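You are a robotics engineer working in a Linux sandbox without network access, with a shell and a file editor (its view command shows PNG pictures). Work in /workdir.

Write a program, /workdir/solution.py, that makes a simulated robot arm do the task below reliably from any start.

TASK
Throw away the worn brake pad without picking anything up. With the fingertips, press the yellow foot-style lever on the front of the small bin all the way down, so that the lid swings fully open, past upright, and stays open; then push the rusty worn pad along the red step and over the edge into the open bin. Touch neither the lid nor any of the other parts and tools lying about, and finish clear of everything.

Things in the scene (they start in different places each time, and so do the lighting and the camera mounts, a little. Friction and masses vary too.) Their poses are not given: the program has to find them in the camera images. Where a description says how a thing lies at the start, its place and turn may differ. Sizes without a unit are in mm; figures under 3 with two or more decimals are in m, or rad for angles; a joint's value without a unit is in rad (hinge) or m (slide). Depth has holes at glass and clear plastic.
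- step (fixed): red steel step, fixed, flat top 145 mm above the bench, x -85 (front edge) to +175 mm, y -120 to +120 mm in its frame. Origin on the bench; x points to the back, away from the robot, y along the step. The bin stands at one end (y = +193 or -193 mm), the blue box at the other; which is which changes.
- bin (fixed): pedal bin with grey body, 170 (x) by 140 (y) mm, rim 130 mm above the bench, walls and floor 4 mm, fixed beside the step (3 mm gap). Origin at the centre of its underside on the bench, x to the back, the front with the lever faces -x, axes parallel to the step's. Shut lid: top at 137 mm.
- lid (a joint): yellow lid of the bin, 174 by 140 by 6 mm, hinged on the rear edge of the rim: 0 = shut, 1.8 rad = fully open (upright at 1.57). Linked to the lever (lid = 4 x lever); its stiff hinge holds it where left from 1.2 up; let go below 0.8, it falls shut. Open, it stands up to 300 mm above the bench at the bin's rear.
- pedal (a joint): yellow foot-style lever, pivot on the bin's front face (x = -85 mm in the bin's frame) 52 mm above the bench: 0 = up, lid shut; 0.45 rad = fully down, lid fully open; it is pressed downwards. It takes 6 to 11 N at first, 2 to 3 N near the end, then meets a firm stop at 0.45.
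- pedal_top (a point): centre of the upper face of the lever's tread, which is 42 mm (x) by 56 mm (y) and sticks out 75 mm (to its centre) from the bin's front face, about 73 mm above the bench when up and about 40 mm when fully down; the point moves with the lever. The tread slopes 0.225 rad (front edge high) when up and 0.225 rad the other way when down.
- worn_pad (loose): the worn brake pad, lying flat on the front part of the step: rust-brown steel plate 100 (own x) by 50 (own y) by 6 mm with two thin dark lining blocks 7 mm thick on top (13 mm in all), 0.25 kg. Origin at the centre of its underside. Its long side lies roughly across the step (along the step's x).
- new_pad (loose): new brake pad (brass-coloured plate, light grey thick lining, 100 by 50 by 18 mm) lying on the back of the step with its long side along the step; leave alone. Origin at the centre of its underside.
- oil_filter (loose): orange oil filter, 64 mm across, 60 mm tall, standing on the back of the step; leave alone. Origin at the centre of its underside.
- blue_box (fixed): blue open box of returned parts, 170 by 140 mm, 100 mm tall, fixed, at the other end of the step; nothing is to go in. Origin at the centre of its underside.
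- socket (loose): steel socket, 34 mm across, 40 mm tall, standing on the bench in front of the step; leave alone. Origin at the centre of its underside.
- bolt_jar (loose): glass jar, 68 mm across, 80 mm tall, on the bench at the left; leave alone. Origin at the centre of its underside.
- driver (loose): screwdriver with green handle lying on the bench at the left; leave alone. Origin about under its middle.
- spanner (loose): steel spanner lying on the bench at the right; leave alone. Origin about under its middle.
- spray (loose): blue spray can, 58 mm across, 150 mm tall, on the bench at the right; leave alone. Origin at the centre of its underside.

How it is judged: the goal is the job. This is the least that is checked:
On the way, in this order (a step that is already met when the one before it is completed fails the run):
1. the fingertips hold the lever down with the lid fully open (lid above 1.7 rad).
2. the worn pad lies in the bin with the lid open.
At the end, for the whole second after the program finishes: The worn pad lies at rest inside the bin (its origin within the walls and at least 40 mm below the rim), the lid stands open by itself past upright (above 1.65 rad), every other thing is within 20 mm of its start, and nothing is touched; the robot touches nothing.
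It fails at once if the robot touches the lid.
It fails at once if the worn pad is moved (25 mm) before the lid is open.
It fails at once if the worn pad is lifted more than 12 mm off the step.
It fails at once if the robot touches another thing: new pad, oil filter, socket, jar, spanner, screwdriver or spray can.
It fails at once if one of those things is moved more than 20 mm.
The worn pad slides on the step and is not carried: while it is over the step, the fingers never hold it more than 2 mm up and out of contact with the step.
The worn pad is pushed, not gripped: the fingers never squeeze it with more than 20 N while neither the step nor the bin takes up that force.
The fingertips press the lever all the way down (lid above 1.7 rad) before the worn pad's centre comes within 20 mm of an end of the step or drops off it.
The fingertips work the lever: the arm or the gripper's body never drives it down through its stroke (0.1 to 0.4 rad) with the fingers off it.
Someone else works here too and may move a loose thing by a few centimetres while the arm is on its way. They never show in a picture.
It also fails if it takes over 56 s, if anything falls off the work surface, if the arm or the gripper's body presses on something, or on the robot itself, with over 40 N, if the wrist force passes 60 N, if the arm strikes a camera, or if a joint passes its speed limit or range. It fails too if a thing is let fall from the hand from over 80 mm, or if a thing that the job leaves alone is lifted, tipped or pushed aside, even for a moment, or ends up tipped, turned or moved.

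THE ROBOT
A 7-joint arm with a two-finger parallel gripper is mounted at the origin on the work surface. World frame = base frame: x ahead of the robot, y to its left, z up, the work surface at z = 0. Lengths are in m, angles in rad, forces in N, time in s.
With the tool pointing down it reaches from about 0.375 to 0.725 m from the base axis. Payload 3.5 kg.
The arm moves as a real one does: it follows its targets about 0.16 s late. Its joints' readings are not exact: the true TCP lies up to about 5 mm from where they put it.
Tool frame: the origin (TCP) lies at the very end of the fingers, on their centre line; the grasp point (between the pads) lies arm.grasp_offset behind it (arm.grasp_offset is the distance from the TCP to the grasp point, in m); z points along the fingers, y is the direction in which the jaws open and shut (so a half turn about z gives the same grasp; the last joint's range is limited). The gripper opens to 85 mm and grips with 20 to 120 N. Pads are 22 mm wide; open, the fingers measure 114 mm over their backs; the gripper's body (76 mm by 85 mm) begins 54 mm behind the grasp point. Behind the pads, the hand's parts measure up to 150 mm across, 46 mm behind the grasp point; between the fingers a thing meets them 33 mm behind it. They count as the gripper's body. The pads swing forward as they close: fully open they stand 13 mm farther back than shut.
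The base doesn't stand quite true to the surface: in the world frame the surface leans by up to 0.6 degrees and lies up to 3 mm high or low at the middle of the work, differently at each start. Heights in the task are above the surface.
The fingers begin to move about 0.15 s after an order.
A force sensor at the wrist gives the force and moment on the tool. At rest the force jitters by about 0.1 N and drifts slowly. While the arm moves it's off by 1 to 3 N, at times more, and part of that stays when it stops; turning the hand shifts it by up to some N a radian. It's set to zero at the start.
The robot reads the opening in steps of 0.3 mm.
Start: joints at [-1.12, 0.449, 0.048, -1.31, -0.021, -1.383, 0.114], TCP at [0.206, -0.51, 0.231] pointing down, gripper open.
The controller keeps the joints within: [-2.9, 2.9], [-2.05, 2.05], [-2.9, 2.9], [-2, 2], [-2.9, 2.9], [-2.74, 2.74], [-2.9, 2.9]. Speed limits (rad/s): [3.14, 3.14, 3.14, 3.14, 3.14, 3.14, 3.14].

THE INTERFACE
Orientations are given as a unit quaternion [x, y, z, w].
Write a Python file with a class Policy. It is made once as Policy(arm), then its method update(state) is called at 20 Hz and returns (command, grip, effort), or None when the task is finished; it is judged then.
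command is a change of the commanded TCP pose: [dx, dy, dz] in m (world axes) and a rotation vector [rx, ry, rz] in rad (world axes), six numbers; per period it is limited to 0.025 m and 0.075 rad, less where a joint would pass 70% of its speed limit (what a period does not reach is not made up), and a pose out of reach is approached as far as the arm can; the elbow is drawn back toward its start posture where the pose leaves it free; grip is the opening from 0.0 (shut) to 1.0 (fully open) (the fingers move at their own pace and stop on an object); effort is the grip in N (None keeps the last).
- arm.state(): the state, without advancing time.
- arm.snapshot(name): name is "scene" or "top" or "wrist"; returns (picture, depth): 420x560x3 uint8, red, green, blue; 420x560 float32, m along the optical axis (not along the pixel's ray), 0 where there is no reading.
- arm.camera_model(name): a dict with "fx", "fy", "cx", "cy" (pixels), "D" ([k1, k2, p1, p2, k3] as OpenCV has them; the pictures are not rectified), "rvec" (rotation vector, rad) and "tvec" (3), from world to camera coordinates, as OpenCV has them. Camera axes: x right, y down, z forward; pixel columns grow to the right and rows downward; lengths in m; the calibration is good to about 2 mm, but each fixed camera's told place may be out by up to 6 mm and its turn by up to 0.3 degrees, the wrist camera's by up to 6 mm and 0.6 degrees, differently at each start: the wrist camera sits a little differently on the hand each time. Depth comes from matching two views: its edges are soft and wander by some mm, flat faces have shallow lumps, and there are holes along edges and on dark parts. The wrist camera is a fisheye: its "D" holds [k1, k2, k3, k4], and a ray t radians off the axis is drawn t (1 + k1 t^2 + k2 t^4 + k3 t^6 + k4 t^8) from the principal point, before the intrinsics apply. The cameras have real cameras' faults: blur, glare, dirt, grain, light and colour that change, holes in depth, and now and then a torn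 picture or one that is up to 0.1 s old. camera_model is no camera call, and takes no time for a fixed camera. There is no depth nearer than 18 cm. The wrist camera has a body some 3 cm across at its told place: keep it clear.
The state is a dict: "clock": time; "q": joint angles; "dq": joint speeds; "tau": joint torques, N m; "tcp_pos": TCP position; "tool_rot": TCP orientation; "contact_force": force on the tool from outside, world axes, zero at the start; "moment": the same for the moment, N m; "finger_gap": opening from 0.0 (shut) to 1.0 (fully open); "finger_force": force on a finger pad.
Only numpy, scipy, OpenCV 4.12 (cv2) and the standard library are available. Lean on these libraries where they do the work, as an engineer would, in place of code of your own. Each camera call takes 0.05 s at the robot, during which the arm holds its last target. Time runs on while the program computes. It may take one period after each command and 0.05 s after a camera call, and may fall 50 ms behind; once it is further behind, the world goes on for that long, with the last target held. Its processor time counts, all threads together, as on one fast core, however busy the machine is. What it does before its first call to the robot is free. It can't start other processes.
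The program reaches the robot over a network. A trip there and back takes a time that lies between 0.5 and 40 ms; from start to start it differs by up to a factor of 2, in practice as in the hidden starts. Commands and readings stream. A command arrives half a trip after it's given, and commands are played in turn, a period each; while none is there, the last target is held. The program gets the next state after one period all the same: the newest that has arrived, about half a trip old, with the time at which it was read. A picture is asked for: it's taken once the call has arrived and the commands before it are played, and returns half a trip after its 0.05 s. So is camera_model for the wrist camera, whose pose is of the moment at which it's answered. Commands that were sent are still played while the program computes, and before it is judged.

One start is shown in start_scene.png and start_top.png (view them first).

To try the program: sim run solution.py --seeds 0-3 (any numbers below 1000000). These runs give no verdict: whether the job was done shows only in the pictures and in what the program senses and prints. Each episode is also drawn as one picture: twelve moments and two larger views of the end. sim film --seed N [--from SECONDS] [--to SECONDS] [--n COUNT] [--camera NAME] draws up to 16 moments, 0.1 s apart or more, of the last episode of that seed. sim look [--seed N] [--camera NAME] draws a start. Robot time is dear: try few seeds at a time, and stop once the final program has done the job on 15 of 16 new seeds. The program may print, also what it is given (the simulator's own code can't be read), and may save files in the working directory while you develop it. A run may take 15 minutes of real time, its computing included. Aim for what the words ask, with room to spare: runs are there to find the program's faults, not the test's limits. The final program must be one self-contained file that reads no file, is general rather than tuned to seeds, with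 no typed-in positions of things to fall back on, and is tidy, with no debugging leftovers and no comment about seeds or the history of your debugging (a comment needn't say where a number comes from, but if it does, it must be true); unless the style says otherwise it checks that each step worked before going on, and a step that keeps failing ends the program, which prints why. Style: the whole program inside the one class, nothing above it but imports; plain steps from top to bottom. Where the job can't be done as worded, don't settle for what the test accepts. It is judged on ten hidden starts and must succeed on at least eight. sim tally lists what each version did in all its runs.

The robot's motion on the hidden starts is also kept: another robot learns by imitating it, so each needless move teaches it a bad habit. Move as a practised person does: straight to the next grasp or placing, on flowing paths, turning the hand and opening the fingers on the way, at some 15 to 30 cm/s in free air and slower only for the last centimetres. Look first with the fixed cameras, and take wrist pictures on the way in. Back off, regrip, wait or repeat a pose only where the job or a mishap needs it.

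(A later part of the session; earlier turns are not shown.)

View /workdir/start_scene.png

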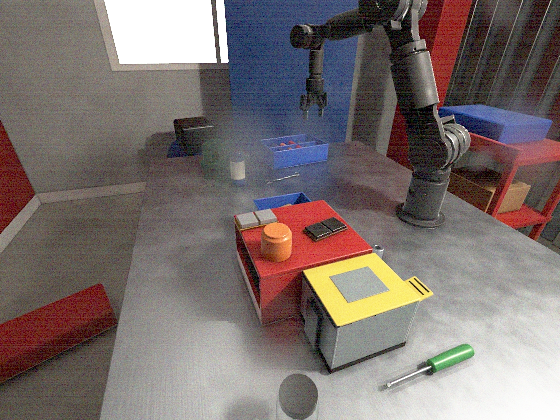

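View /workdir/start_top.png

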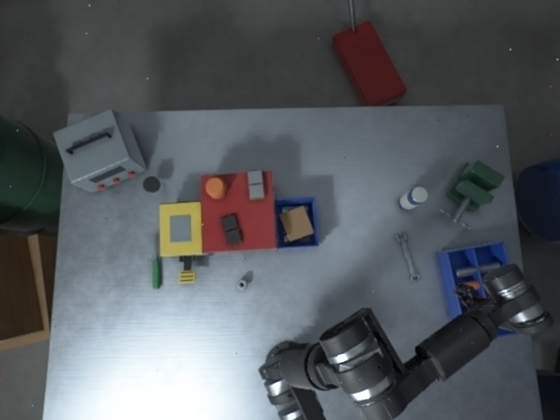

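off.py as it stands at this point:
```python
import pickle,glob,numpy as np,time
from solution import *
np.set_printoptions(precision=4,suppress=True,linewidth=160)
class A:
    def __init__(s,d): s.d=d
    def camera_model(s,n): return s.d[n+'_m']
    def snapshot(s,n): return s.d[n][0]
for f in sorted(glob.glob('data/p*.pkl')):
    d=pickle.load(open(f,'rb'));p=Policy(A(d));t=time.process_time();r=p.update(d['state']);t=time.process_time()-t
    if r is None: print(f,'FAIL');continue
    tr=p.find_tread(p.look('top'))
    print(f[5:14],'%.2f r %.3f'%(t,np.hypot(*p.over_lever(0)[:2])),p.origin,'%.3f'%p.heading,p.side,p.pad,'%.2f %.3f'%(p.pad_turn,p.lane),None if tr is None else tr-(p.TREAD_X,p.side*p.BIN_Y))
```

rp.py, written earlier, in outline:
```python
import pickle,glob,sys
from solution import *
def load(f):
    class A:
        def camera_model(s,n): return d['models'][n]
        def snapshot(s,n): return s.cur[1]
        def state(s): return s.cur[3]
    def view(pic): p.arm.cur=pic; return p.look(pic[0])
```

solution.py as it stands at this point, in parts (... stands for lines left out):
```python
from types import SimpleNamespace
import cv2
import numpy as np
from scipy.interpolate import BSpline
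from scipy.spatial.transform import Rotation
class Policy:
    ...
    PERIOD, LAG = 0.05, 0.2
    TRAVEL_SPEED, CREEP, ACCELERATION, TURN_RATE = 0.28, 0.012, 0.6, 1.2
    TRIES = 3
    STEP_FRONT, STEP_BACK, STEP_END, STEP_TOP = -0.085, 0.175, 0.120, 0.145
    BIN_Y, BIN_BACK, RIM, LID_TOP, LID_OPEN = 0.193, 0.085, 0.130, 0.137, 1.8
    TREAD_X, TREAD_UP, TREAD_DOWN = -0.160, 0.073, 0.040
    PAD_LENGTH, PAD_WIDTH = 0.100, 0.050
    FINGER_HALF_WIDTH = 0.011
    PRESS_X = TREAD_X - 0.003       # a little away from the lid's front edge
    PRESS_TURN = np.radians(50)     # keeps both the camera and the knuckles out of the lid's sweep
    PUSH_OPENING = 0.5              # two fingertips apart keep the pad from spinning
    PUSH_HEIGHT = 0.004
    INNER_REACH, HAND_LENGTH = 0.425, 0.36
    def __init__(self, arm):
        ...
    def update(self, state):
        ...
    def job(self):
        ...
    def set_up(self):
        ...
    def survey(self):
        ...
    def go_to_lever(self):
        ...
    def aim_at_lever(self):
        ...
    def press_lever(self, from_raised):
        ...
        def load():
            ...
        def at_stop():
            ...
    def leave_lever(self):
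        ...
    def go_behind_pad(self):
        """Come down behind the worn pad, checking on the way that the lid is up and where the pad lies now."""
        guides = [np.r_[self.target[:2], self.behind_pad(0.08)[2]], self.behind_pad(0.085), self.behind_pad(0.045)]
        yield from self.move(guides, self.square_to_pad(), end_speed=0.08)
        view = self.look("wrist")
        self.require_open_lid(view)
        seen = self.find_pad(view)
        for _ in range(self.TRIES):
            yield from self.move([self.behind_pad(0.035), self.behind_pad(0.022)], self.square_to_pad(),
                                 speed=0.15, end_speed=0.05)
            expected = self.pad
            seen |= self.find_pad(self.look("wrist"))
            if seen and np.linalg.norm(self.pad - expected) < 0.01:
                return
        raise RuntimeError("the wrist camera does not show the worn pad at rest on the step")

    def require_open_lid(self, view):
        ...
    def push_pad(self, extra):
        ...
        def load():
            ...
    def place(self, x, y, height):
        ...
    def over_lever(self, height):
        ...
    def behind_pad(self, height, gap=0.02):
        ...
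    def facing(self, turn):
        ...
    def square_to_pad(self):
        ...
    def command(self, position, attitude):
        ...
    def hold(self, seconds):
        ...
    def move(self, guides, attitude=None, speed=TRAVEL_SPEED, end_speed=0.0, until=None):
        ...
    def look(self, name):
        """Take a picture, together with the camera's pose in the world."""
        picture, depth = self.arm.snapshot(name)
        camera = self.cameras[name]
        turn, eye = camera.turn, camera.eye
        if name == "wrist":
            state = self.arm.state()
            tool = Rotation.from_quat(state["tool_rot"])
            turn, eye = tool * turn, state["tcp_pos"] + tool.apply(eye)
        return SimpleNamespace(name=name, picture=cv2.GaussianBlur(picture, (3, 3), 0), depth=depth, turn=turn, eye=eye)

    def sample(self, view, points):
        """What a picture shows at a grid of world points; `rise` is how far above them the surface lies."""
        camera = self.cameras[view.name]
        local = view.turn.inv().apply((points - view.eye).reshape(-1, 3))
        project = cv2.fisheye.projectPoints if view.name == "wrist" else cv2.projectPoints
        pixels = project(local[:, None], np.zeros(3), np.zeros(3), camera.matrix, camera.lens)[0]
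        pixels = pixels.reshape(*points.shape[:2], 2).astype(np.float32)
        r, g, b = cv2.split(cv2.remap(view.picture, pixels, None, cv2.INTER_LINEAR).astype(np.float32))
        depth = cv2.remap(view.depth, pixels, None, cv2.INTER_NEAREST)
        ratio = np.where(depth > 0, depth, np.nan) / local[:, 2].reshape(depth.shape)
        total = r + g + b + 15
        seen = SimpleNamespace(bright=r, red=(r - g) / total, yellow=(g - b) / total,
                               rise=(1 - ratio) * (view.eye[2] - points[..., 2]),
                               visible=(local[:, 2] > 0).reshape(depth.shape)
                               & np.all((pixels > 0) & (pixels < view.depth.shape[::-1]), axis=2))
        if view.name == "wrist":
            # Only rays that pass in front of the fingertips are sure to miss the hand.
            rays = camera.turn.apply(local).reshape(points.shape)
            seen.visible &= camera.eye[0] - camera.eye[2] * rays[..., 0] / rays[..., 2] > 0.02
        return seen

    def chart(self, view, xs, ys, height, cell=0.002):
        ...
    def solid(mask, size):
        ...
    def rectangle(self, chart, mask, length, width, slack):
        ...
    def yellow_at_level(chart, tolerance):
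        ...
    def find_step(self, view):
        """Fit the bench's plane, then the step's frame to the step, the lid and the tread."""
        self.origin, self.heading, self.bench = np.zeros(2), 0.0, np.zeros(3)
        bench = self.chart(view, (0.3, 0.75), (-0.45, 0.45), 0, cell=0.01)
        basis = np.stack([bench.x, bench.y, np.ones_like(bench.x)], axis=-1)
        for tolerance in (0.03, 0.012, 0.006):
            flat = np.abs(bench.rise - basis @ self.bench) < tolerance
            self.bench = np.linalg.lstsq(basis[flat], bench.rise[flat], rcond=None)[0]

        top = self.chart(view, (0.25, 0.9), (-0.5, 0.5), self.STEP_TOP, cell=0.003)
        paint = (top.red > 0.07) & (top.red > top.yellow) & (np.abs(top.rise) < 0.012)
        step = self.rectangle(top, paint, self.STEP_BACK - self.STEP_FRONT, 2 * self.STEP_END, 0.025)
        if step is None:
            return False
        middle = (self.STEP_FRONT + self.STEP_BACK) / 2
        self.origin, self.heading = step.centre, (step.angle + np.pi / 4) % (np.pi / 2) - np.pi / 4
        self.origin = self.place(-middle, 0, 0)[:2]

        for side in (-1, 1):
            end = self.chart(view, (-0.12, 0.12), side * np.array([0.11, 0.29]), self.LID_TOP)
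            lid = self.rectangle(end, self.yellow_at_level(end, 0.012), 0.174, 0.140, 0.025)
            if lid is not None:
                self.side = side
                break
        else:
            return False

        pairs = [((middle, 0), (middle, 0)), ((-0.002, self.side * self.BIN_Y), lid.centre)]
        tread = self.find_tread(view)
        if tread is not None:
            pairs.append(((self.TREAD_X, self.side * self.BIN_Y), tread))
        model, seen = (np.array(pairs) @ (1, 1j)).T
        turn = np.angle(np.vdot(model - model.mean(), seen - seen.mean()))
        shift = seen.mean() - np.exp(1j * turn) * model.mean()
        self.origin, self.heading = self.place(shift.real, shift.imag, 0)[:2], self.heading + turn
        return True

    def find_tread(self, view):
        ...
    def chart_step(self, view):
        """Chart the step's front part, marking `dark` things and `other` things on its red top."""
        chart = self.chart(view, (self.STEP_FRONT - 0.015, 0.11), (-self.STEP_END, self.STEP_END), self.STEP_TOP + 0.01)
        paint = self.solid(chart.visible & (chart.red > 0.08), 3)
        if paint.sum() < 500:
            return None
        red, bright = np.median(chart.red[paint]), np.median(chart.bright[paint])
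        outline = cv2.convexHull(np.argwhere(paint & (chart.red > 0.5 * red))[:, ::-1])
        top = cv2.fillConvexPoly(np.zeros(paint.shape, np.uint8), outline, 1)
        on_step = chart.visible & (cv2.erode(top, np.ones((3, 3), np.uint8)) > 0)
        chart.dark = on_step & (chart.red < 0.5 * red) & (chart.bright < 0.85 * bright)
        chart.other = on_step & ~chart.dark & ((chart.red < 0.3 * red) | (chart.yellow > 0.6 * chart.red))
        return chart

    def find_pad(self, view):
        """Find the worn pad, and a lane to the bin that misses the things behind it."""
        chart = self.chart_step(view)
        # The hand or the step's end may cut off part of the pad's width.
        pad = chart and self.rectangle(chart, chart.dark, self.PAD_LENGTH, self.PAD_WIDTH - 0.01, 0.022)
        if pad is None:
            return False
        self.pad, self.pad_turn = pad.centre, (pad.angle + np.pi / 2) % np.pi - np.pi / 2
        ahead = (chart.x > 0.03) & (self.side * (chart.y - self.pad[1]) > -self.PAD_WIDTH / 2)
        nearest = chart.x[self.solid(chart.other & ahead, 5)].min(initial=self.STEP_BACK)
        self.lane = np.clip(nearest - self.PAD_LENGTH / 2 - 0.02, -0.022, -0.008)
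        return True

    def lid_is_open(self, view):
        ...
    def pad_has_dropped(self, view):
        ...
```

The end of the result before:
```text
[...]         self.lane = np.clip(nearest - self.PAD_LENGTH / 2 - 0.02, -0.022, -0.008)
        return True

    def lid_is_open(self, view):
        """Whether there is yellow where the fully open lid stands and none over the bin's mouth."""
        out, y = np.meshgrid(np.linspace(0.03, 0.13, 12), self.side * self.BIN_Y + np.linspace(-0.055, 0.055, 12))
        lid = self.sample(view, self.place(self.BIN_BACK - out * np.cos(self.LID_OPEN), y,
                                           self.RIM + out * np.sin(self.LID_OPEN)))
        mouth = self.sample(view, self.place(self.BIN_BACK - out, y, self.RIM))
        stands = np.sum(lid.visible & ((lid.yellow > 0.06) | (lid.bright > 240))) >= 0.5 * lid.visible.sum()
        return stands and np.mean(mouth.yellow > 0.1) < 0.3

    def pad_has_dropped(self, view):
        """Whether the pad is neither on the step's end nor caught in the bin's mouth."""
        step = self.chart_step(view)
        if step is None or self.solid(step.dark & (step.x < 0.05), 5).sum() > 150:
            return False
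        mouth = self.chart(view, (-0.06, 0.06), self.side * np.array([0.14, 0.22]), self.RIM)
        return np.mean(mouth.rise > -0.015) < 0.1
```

```bash
cd /workdir; python3 - <<'E'
s=open('solution.py').read()
s=s.replace('''            if seen and np.linalg.norm(self.pad - expected) < 0.01:
                return
''','''            if not seen:
                self.pad = self.pad - (0, self.side * 0.025)    # it may be hidden under the hand
            elif np.linalg.norm(self.pad - expected) < 0.01:
                return
''')
s=s.replace('''        # The hand or the step's end may cut off part of the pad's width.
        pad = chart and self.rectangle(chart, chart.dark, self.PAD_LENGTH, self.PAD_WIDTH - 0.01, 0.022)
''','''        if chart is None:
            return False
        # The hand or the step's edge may cut off part of the pad.
        pad = self.rectangle(chart, chart.dark, self.PAD_LENGTH - 0.01, self.PAD_WIDTH - 0.01, 0.025)
''')
s=s.replace('''        seen = SimpleNamespace(bright=r, red=(r - g) / total, yellow=(g - b) / total,
                               rise=(1 - ratio) * (view.eye[2] - points[..., 2]),
                               visible=(local[:, 2] > 0).reshape(depth.shape)
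                               & np.all((pixels > 0) & (pixels < view.depth.shape[::-1]), axis=2))
''','''        in_frame = np.all((pixels > 0) & (pixels < view.depth.shape[::-1]), axis=2)
        seen = SimpleNamespace(bright=r, red=(r - g) / total, yellow=(g - b) / total,
                               rise=(1 - ratio) * (view.eye[2] - points[..., 2]),
                               visible=in_frame & (local[:, 2] > 0).reshape(depth.shape))
''')
s=s.replace("        return SimpleNamespace(name=name, picture=cv2.GaussianBlur(picture, (3, 3), 0), depth","        picture = cv2.GaussianBlur(picture, (3, 3), 0)\n        return SimpleNamespace(name=name, picture=picture, depth")
s=s.replace('''        chart = self.chart(view, (self.STEP_FRONT - 0.015, 0.11), (-self.STEP_END, self.STEP_END), self.STEP_TOP + 0.01)''','''        chart = self.chart(view, (self.STEP_FRONT - 0.015, 0.11), (-self.STEP_END, self.STEP_END),
                           self.STEP_TOP + 0.01)''')
open('solution.py','w').write(s)
E
python3 off.py | grep -c FAIL; sim run solution.py --seeds 200-207 | grep -v printed | sed 's/(forces.*limit)//'
```

```text
0
seed 200: ran (14.07 s, 1.23 s of it while the program computed)
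  peaks : {'wrist_N': 15.92, 'joint_speed': 0.37}
    Done: the worn pad has dropped into the bin and the lid stands open.
seed 201: ran (14.28 s, 1.62 s of it while the program computed)
  peaks : {'wrist_N': 18.41, 'joint_speed': 0.4}
    Done: the worn pad has dropped into the bin and the lid stands open.
seed 202: ran (11.97 s, 0.82 s of it while the program computed)
  peaks : {'wrist_N': 23.25, 'joint_speed': 0.53}
    Done: the worn pad has dropped into the bin and the lid stands open.
seed 203: ran (14.87 s, 1.41 s of it while the program computed)
  peaks : {'wrist_N': 19.43, 'joint_speed': 0.43}
    Done: the worn pad has dropped into the bin and the lid stands open.
seed 204: ran (13.05 s, 0.39 s of it while the program computed)
  peaks : {'wrist_N': 18.08, 'joint_speed': 0.47}
    Done: the worn pad has dropped into the bin and the lid stands open.
seed 205: ran (12.73 s, 0.29 s of it while the program computed)
  peaks : {'wrist_N': 13.8, 'joint_speed': 0.44}
    Done: the worn pad has dropped into the bin and the lid stands open.
seed 206: ran (14.67 s, 2.9 s of it while the program computed)
  peaks : {'wrist_N': 18.71, 'joint_speed': 0.36}
    Done: the worn pad has dropped into the bin and the lid stands open.
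seed 207: ran (11.52 s, 1.17 s of it while the program computed)
  peaks : {'wrist_N': 21.69, 'joint_speed': 0.56}
    Done: the worn pad has dropped into the bin and the lid stands open.
seed 200 drawn, picture: /workdir/pics/film_67_200.png
seed 201 drawn, picture: /workdir/pics/film_67_201.png
seed 202 drawn, picture: /workdir/pics/film_67_202.png
seed 203 drawn, picture: /workdir/pics/film_67_203.png
seed 204 drawn, picture: /workdir/pics/film_67_204.png
seed 205 drawn, picture: /workdir/pics/film_67_205.png
seed 206 drawn, picture: /workdir/pics/film_67_206.png
seed 207 drawn, picture: /workdir/pics/film_67_207.png
8 run
```

```bash
cd /workdir; cat > ends.py <<'E'
import sys,glob,cv2,numpy as np
o=[]
for s in range(int(sys.argv[1]),int(sys.argv[2])+1):
    im=cv2.imread(sorted(glob.glob('pics/film_*_%d.png'%s),key=lambda x:int(x.split('_')[1]))[-1])
    w=cv2.resize(im[745:975,150:450],(420,322));w=np.uint8(255*(w/255)**.7);t=cv2.resize(im[790:990,740:1060],(515,322))
    cv2.putText(w,str(s),(5,25),0,.8,(0,255,255),2);o.append(np.hstack([w,t]))
cv2.imwrite('a.png',np.vstack([np.hstack(o[i:i+2]) for i in range(0,len(o),2)]))
E
python3 ends.py 200 207
cat > tm.py <<'E'
from rp import *
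import resource,time
def T(n,f):
    a=resource.getrusage(0);w=time.time();f();b=resource.getrusage(0);print(n,'user %.3f sys %.3f wall %.3f faults %d'%(b.ru_utime-a.ru_utime,b.ru_stime-a.ru_stime,time.time()-w,b.ru_minflt-a.ru_minflt))
d,p,view=load('old/r577195.pkl');W=[view(x) for x in d['pics']]
for i in range(2):
    T('step',lambda:p.find_step(W[0]));T('pad',lambda:p.find_pad(W[2]));T('sleep',lambda:time.sleep(.3))
E
sleep 60; python3 tm.py
```

View /workdir/a.png

```text
step user 0.171 sys 0.190 wall 0.237 faults 10017
pad user 0.008 sys 0.000 wall 0.009 faults 15
sleep user 0.000 sys 0.000 wall 0.300 faults 0
step user 0.110 sys 0.018 wall 0.068 faults 6724
pad user 0.010 sys 0.000 wall 0.006 faults 0
sleep user 0.064 sys 0.000 wall 0.300 faults 0
```

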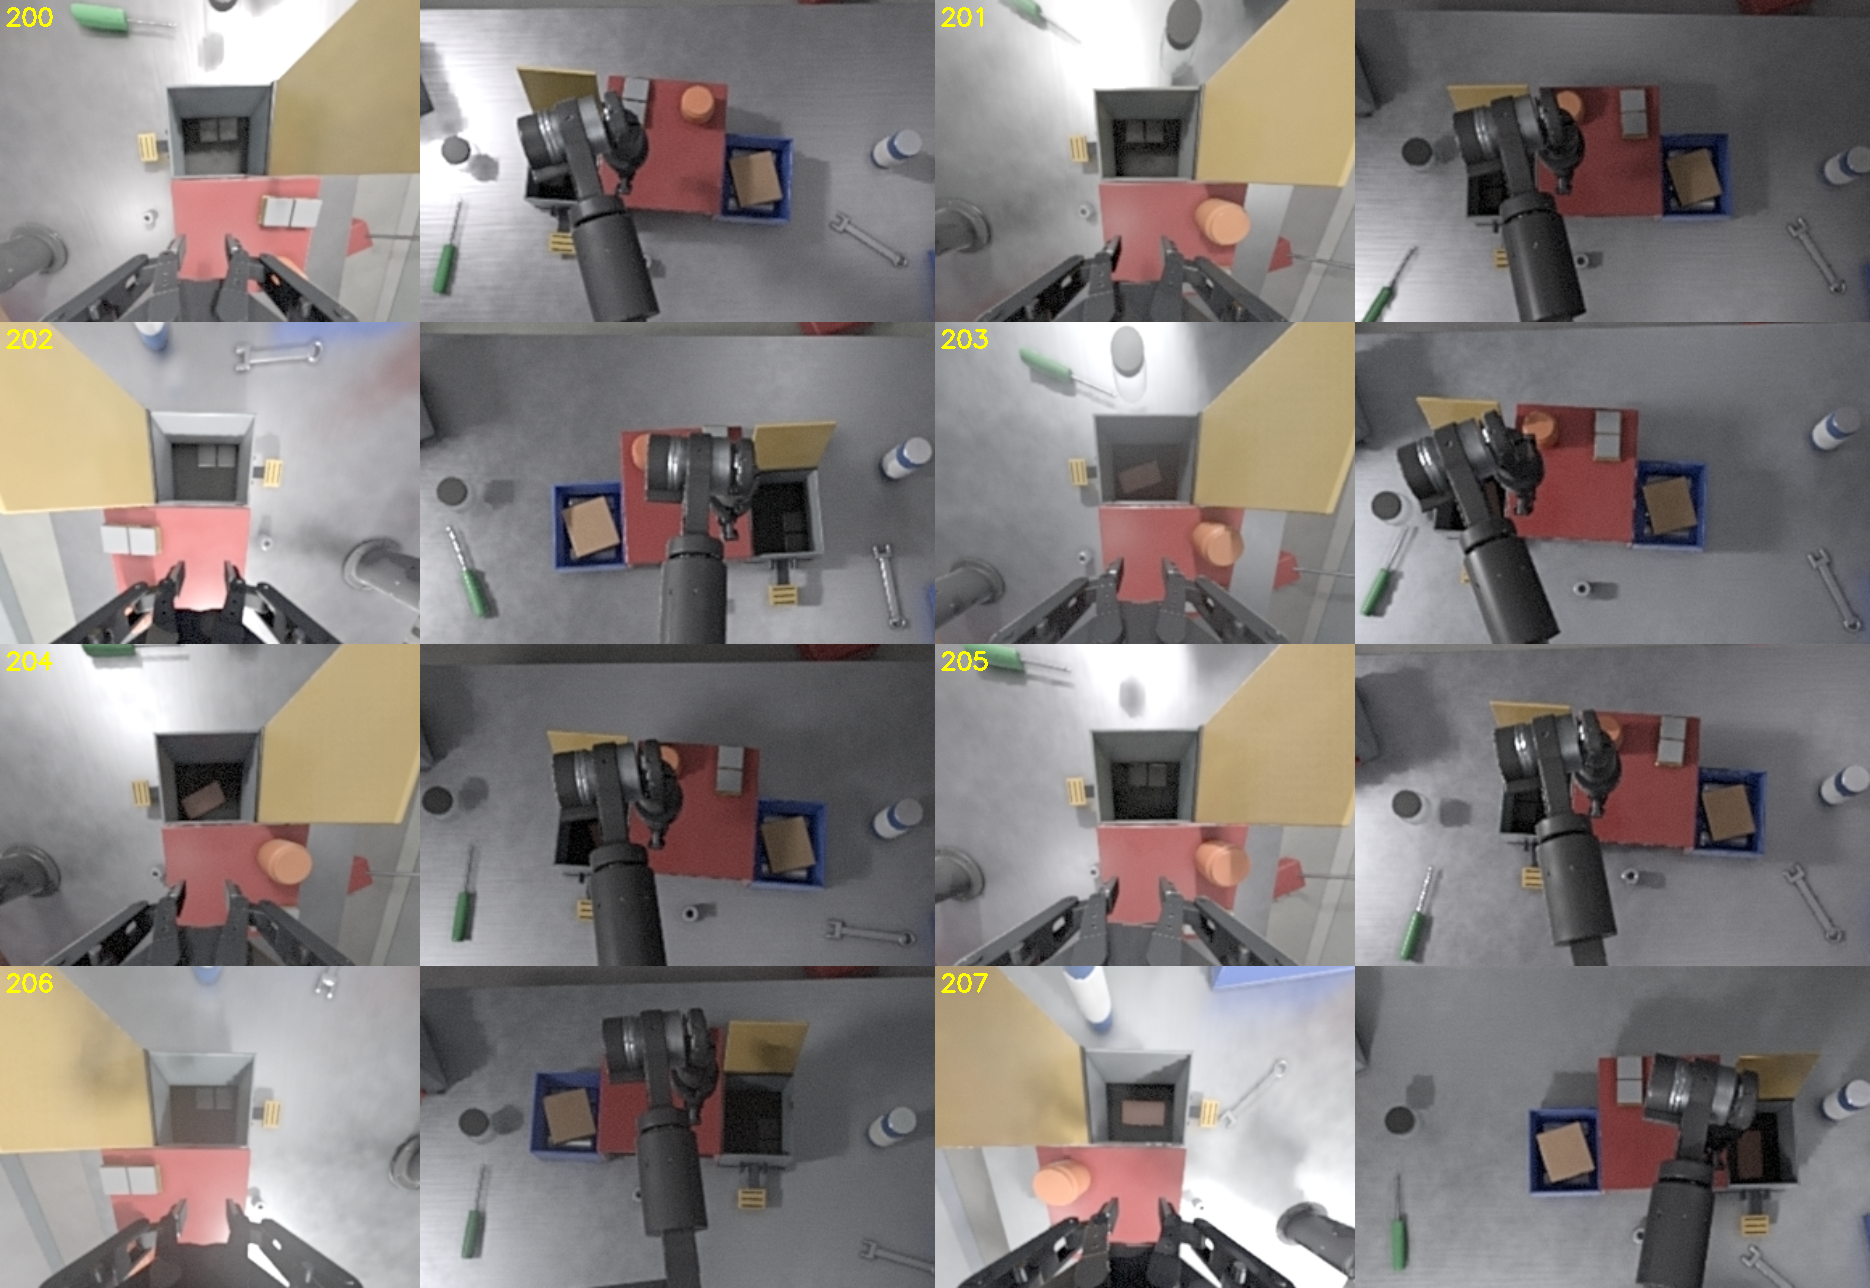

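```bash
cd /workdir; python3 - <<'E'
s=open('solution.py').read()
s=s.replace('''        pixels = project(local[:, None], np.zeros(3), np.zeros(3), camera.matrix, camera.lens)[0]
        pixels = pixels.reshape(*points.shape[:2], 2).astype(np.float32)
''','''        pixels = np.float32([project(row, np.zeros(3), np.zeros(3), camera.matrix, camera.lens)[0][:, 0]
                             for row in local.reshape(*points.shape[:2], 1, 3)])
''')
s=s.replace("top = self.chart(view, (0.25, 0.9), (-0.5, 0.5),","top = self.chart(view, (0.3, 0.9), (-0.4, 0.4),")
open('solution.py','w').write(s)
E
python3 tm.py; python3 off.py | cut -c1-100 | awk 'NR%5==0||/FAIL/'; python3 rp.py 2>/dev/null| grep -c "pad True"
cat > clr.py <<'E'
from rp import *
# least distance between the lid (angle from fingertip height) and the camera / knuckles
for f in glob.glob('old/r*.pkl'):
    d,p,view=load(f)
    if not hasattr(p,'lane'): continue
    best=[9,9]
    for st,*_ in d['tr']:
        L=lambda w:np.r_[Rotation.from_euler('z',-p.heading).apply(w-p.place(0,0,0))]
        t=L(st['tcp_pos'])
        if t[2]>.11 or t[0]>-.1: continue
        a=np.clip((.078-t[2])/.037,0,1)*1.8;R=Rotation.from_quat(st['tool_rot'])
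        seg=np.array([.085,.134])+np.linspace(0,.174,60)[:,None]*[-np.cos(a),np.sin(a)]
        for i,(pts,r) in enumerate((([p.cameras['wrist'].eye],.018),([(0,.058,-.088),(0,-.058,-.088)],.013))):
            for q in pts: best[i]=min(best[i],np.linalg.norm(seg-L(st['tcp_pos']+R.apply(q))[[0,2]],axis=1).min()-r)
    print(np.round(np.array(best)*1000),end=' ')
E
python3 clr.py; sim film --seed 205 --from 4.9 --to 6.4 --n 16 --camera scene;  cp $(ls -t pics/part_*205.png | head -1) a.png
```

View /workdir/a.png

```text
step user 0.072 sys 0.012 wall 0.085 faults 2763
pad user 0.007 sys 0.000 wall 0.007 faults 14
sleep user 0.000 sys 0.000 wall 0.300 faults 0
step user 0.077 sys 0.000 wall 0.078 faults 838
pad user 0.008 sys 0.000 wall 0.008 faults 0
sleep user 0.000 sys 0.000 wall 0.301 faults 0
p4_2401.p 0.18 r 0.436 [0.6175 0.1134] -0.123 -1 [-0.0157  0.029 ] 0.28 -0.008 [0.004 0.002]
pp1241779 0.10 r 0.463 [ 0.5667 -0.0625] -0.061 -1 [-0.0246 -0.0298] 0.18 -0.008 [0.003 0.001]
pp1920337 0.14 r 0.463 [0.635  0.0611] -0.122 -1 [-0.0382  0.0268] -0.19 -0.008 [0.004 0.002]
pp2319419 0.15 r 0.480 [ 0.5532 -0.1002] -0.033 -1 [-0.016  -0.0212] 0.05 -0.008 [0.002 0.001]
pp4988938 0.14 r 0.455 [ 0.5526 -0.0338] -0.140 1 [-0.0143  0.0266] 0.17 -0.008 [ 0.003 -0.001]
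pp993580. 0.13 r 0.456 [0.5151 0.0416] -0.130 1 [-0.0351  0.0213] -0.16 -0.008 [ 0.003 -0.003]
44
[25. 22.] [34. 24.] [31. 21.] [30. 21.] [34. 24.] [28. 24.] [23. 21.] [34. 23.] [34. 23.] [29. 27.] [35. 24.] [26. 22.] picture: /workdir/pics/part_5_205.png
```

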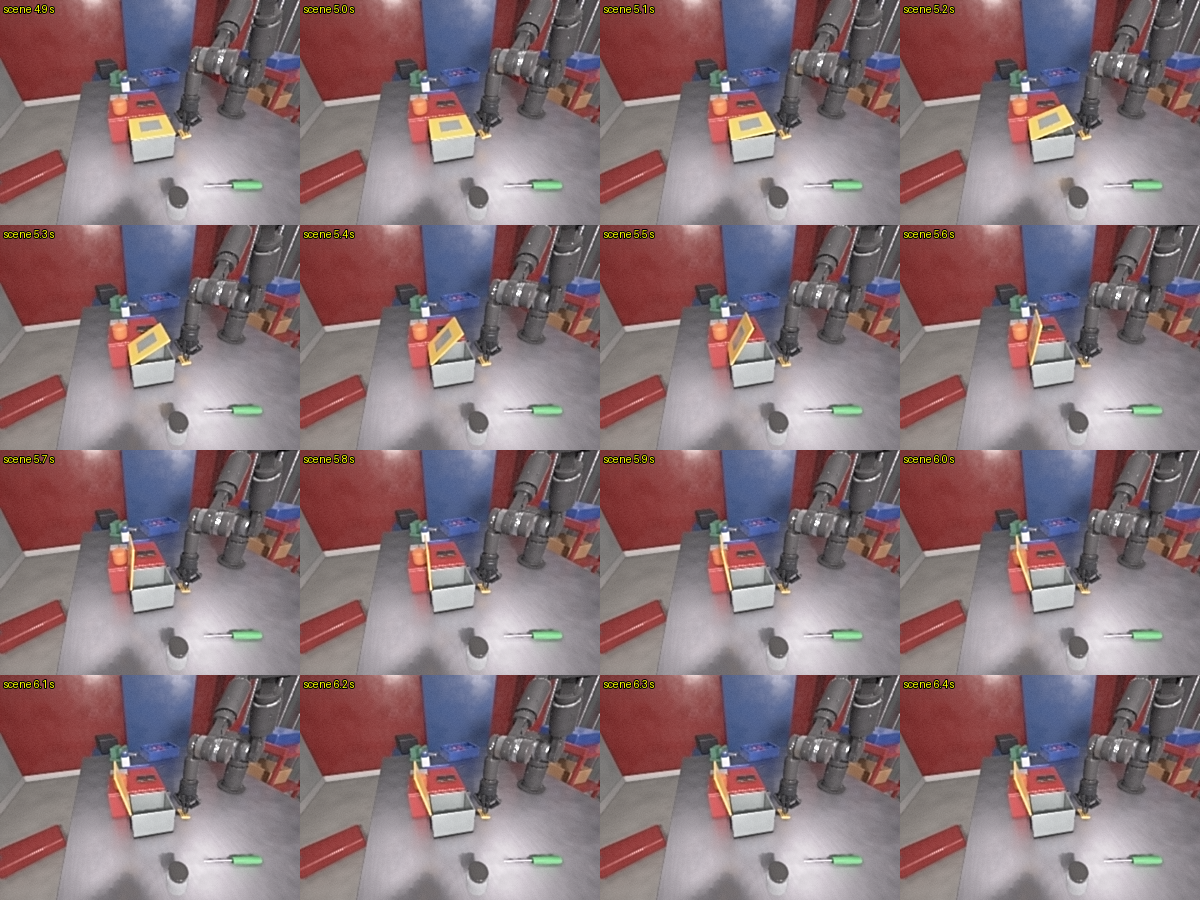

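```bash
cd /workdir; sim run solution.py --seeds 300-307 | grep -v -e printed -e drawn | sed 's/(forces.*limit)//'; python3 ends.py 300 307
```

View /workdir/a.png

```text
seed 300: ran (11.37 s, 0.28 s of it while the program computed)
  peaks : {'wrist_N': 22.33, 'joint_speed': 0.43}
    Done: the worn pad has dropped into the bin and the lid stands open.
seed 301: ran (10.83 s)
  peaks : {'wrist_N': 20.59, 'joint_speed': 0.36}
    Done: the worn pad has dropped into the bin and the lid stands open.
seed 302: ran (12.95 s, 0.28 s of it while the program computed)
  peaks : {'wrist_N': 21.84, 'joint_speed': 0.41}
    Done: the worn pad has dropped into the bin and the lid stands open.
seed 303: ran (11.07 s, 0.17 s of it while the program computed)
  peaks : {'wrist_N': 24.95, 'joint_speed': 0.51}
    Done: the worn pad has dropped into the bin and the lid stands open.
seed 304: ran (13.57 s, 0.07 s of it while the program computed)
  peaks : {'wrist_N': 14.32, 'joint_speed': 0.43}
    Done: the worn pad has dropped into the bin and the lid stands open.
seed 305: ran (10.83 s)
  peaks : {'wrist_N': 15.63, 'joint_speed': 0.44}
    Done: the worn pad has dropped into the bin and the lid stands open.
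seed 306: ran (11.28 s, 0.24 s of it while the program computed)
  peaks : {'wrist_N': 19.28, 'joint_speed': 0.46}
    Done: the worn pad has dropped into the bin and the lid stands open.
seed 307: ran (11.53 s, 0.12 s of it while the program computed)
  peaks : {'wrist_N': 21.8, 'joint_speed': 0.42}
    Done: the worn pad has dropped into the bin and the lid stands open.
8 run
```

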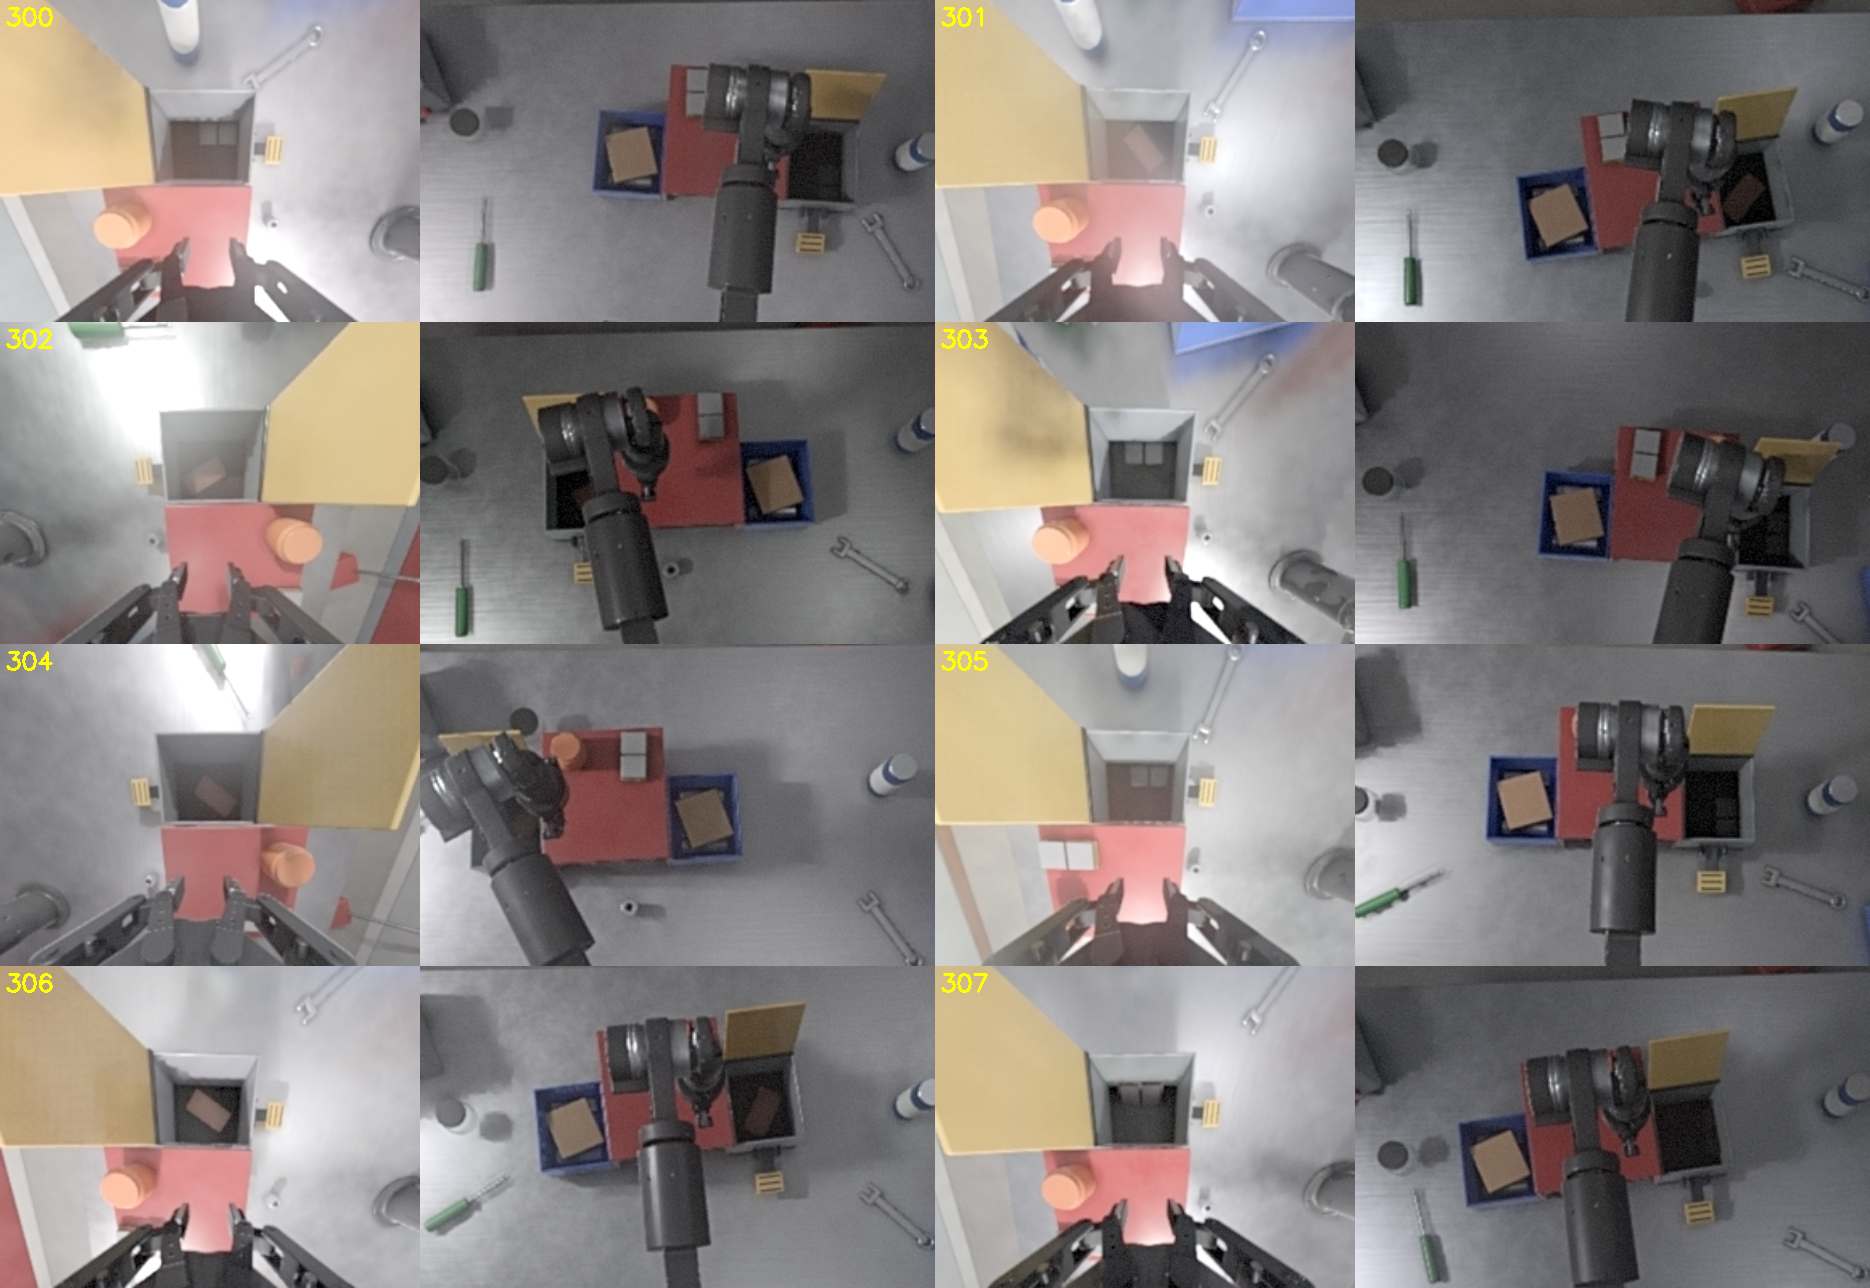

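```bash
cd /workdir; sim run solution.py --seeds 308-315 | grep -v -e printed -e drawn | sed 's/(forces.*limit)//'; python3 ends.py 308 315; sim tally | tail -30
```

View /workdir/a.png

```text
seed 308: ran (12.53 s, 0.35 s of it while the program computed)
  peaks : {'wrist_N': 16.96, 'joint_speed': 0.35}
    Done: the worn pad has dropped into the bin and the lid stands open.
seed 309: ran (13.02 s, 0.44 s of it while the program computed)
  peaks : {'wrist_N': 14.77, 'joint_speed': 0.4}
    Done: the worn pad has dropped into the bin and the lid stands open.
seed 310: ran (13.02 s, 0.35 s of it while the program computed)
  peaks : {'wrist_N': 18.42, 'joint_speed': 0.49}
    Done: the worn pad has dropped into the bin and the lid stands open.
seed 311: ran (13.62 s, 0.53 s of it while the program computed)
  peaks : {'wrist_N': 17.44, 'joint_speed': 0.37}
    Done: the worn pad has dropped into the bin and the lid stands open.
seed 312: ran (11.86 s)
  peaks : {'wrist_N': 22.04, 'joint_speed': 0.44}
    Done: the worn pad has dropped into the bin and the lid stands open.
seed 313: ran (11.03 s, 0.2 s of it while the program computed)
  peaks : {'wrist_N': 18.03, 'joint_speed': 0.48}
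    Done: the worn pad has dropped into the bin and the lid stands open.
seed 314: ran (13.05 s, 0.23 s of it while the program computed)
  peaks : {'wrist_N': 17.88, 'joint_speed': 0.42}
    Stopped: the lid does not stand open
seed 315: ran (12.88 s)
  peaks : {'wrist_N': 14.36, 'joint_speed': 0.55}
    Done: the worn pad has dropped into the bin and the lid stands open.
8 run
version 1, probe.py: 6 runs, on seeds 0-5; peak wrist force 0 N, highest fall 0 mm, largest shift of a thing to be left alone 0 mm
version 2, dev.py: 2 runs, on seeds 4-5; peak wrist force 26 N, highest fall 78 mm, largest shift of a thing to be left alone 0 mm
version 3, probe.py: 24 runs, on seeds 10-33; peak wrist force 0 N, highest fall 0 mm, largest shift of a thing to be left alone 0 mm
version 4, dev.py: 6 runs, on seeds 0-1,11-12,19,30; peak wrist force 0 N, highest fall 0 mm, largest shift of a thing to be left alone 0 mm
version 5, dev.py: 6 runs, on seeds 0-1,11-12,19,30; peak wrist force 63 N, highest fall 0 mm, largest shift of a thing to be left alone 0 mm
version 6, dev.py: 8 runs, on seeds 0-3,11-12,19,30; peak wrist force 21 N, highest fall 104 mm, largest shift of a thing to be left alone 0 mm
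version 7, dev.py: 4 runs, on seeds 100-103; peak wrist force 23 N, highest fall 85 mm, largest shift of a thing to be left alone 0 mm
version 8, f2.py: 1 runs, on seeds 105; peak wrist force 13 N, highest fall 0 mm, largest shift of a thing to be left alone 0 mm
version 9, f1.py: 1 runs, on seeds 104; peak wrist force 16 N, highest fall 72 mm, largest shift of a thing to be left alone 0 mm
version 10, f2.py: 1 runs, on seeds 105; peak wrist force 18 N, highest fall 74 mm, largest shift of a thing to be left alone 0 mm
version 11, solution.py: 8 runs, on seeds 200-207; peak wrist force 23 N, highest fall 88 mm, largest shift of a thing to be left alone 0 mm
version 12, solution.py as it stands: 16 runs, on seeds 300-315; peak wrist force 25 N, highest fall 90 mm, largest shift of a thing to be left alone 0 mm
```

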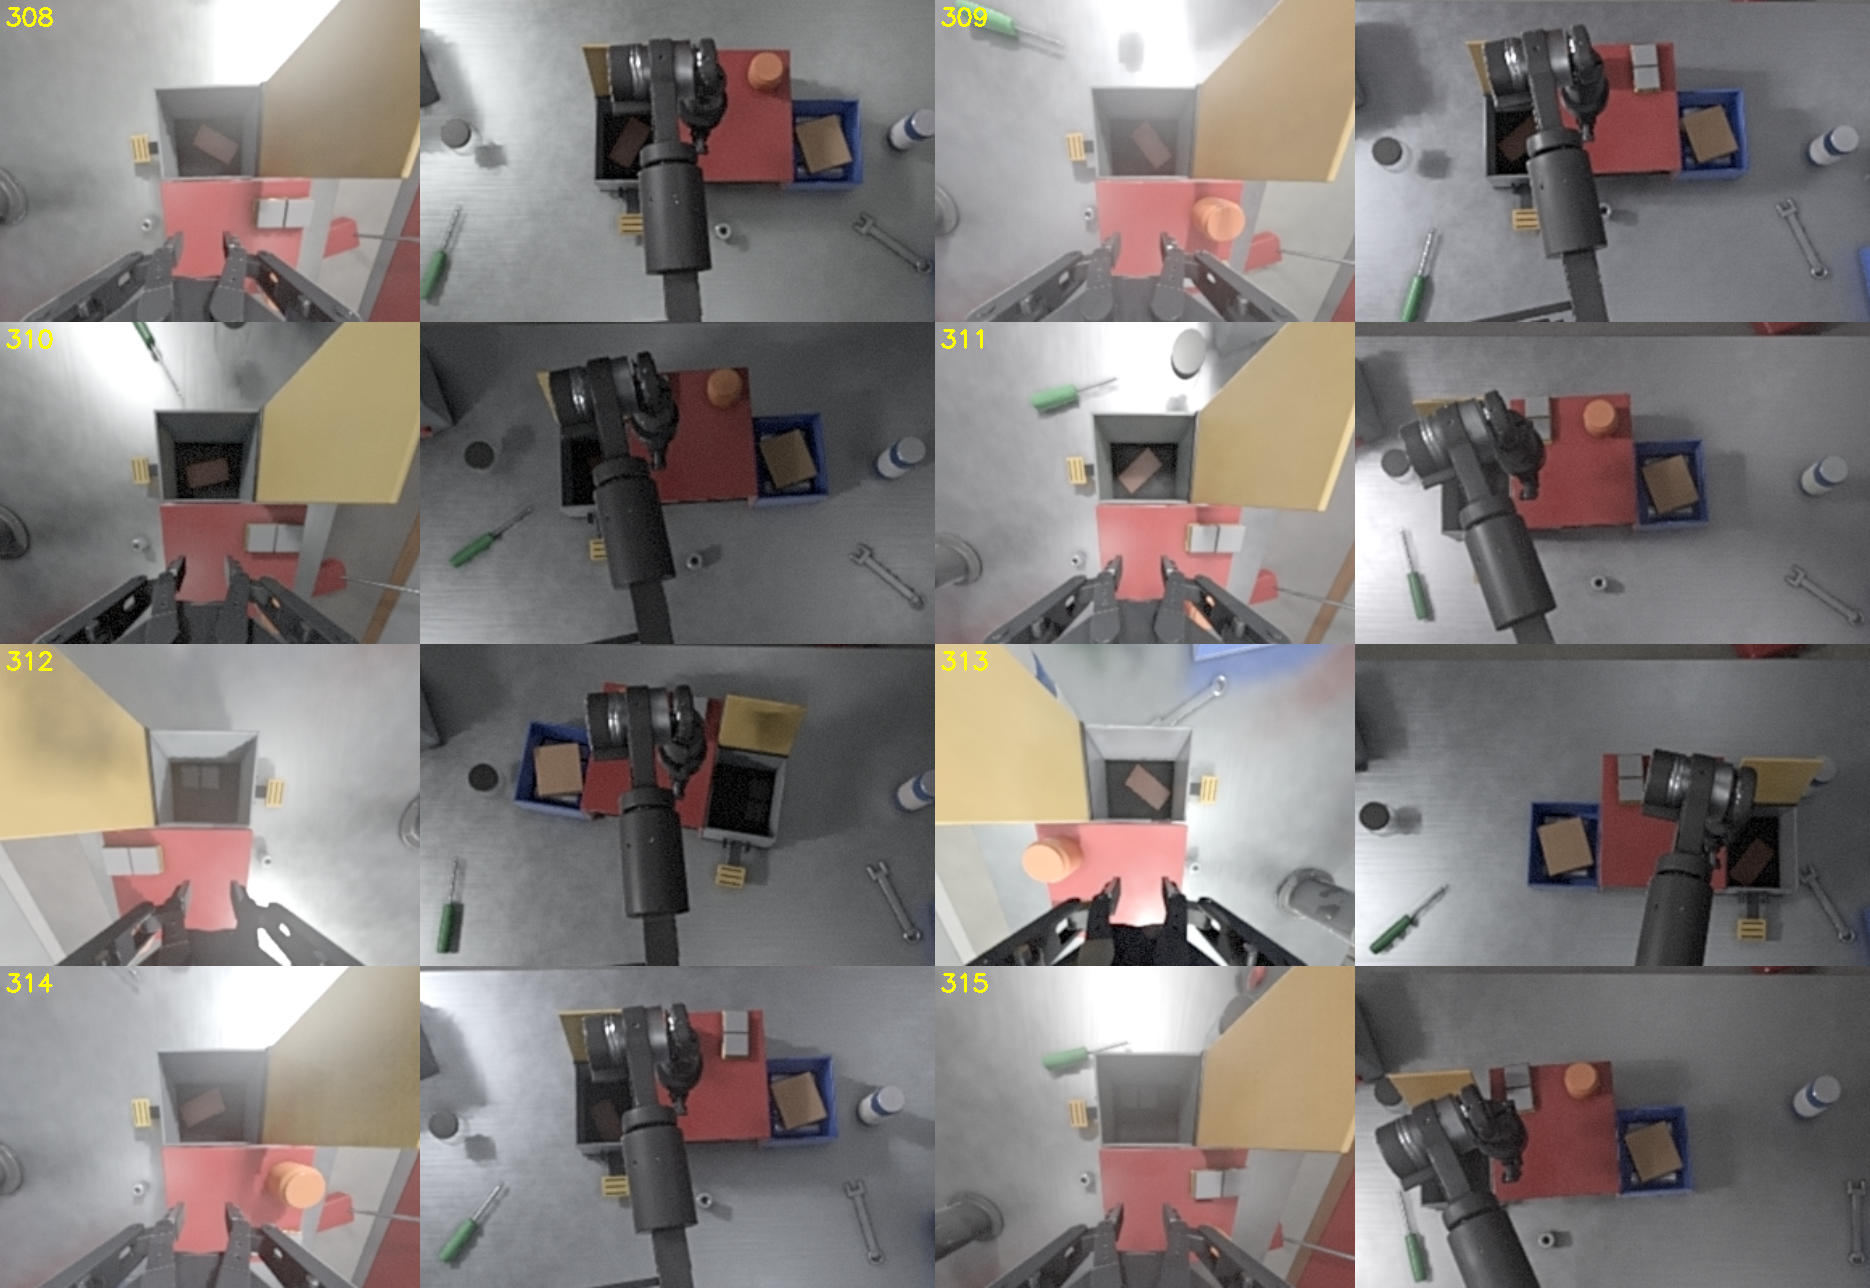

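```bash
cd /workdir; mk(){ cat solution.py > $1; cat >> $1; }
mk e1.py <<'E'
_R=Policy
class Policy(_R):
    def push_pad(s,extra):
        s.grip=0.0
        s.facing=lambda t:_R.facing(s,t-s.side*np.pi/2)
        yield from s.move([s.behind_pad(0.04)],s.square_to_pad())
        yield from _R.push_pad(s,0.004)
        raise RuntimeError('one finger')
E
mk e2.py <<'E'
_R=Policy
class Policy(_R):
    def move(s,guides,attitude=None,speed=_R.TRAVEL_SPEED,end_speed=0.0,until=None):
        if speed==0.12 and end_speed==0.08:
            g=guides[0];d=(g-s.target)/np.linalg.norm(g-s.target)
            yield from _R.move(s,[g-0.025*d],attitude,speed,0.025)
            return (yield from _R.move(s,[g],attitude,0.025,0.025))
        return (yield from _R.move(s,guides,attitude,speed,end_speed,until))
E
sim run e1.py --seeds 100-101 | grep -v -e drawn -e printed; sim run e2.py --seeds 100-101 | grep -v -e drawn -e printed; cat solution.py hook.py > dev.py; sim run dev.py --seeds 314 | tail -5;  sim tally | tail -3
```

```text
seed 100: ran (15.05 s)
  peaks (forces smoothed over 0.04 s; joint_speed as a share of its limit): {'wrist_N': 13.88, 'joint_speed': 0.56}
    Stopped: one finger
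seed 101: ran (14.03 s)
  peaks (forces smoothed over 0.04 s; joint_speed as a share of its limit): {'wrist_N': 22.8, 'joint_speed': 0.42}
    Stopped: one finger
2 run
seed 100: ran (13.77 s)
  peaks (forces smoothed over 0.04 s; joint_speed as a share of its limit): {'wrist_N': 13.88, 'joint_speed': 0.56}
    Done: the worn pad has dropped into the bin and the lid stands open.
seed 101: ran (12.75 s)
  peaks (forces smoothed over 0.04 s; joint_speed as a share of its limit): {'wrist_N': 22.8, 'joint_speed': 0.42}
    Done: the worn pad has dropped into the bin and the lid stands open.
2 run
     8.47 wrist pad True [-0.016  0.006] 0.0 lane -0.008
    Stopped: the lid does not stand open
    /workdir/data/r948081.pkl
seed 314 drawn, picture: /workdir/pics/film_88_314.png
1 run
version 13, e1.py: 2 runs, on seeds 100-101; peak wrist force 23 N, highest fall 67 mm, largest shift of a thing to be left alone 0 mm
version 14, e2.py: 2 runs, on seeds 100-101; peak wrist force 23 N, highest fall 76 mm, largest shift of a thing to be left alone 0 mm
version 15, dev.py: 1 runs, on seeds 314; peak wrist force 18 N, highest fall 83 mm, largest shift of a thing to be left alone 0 mm
```

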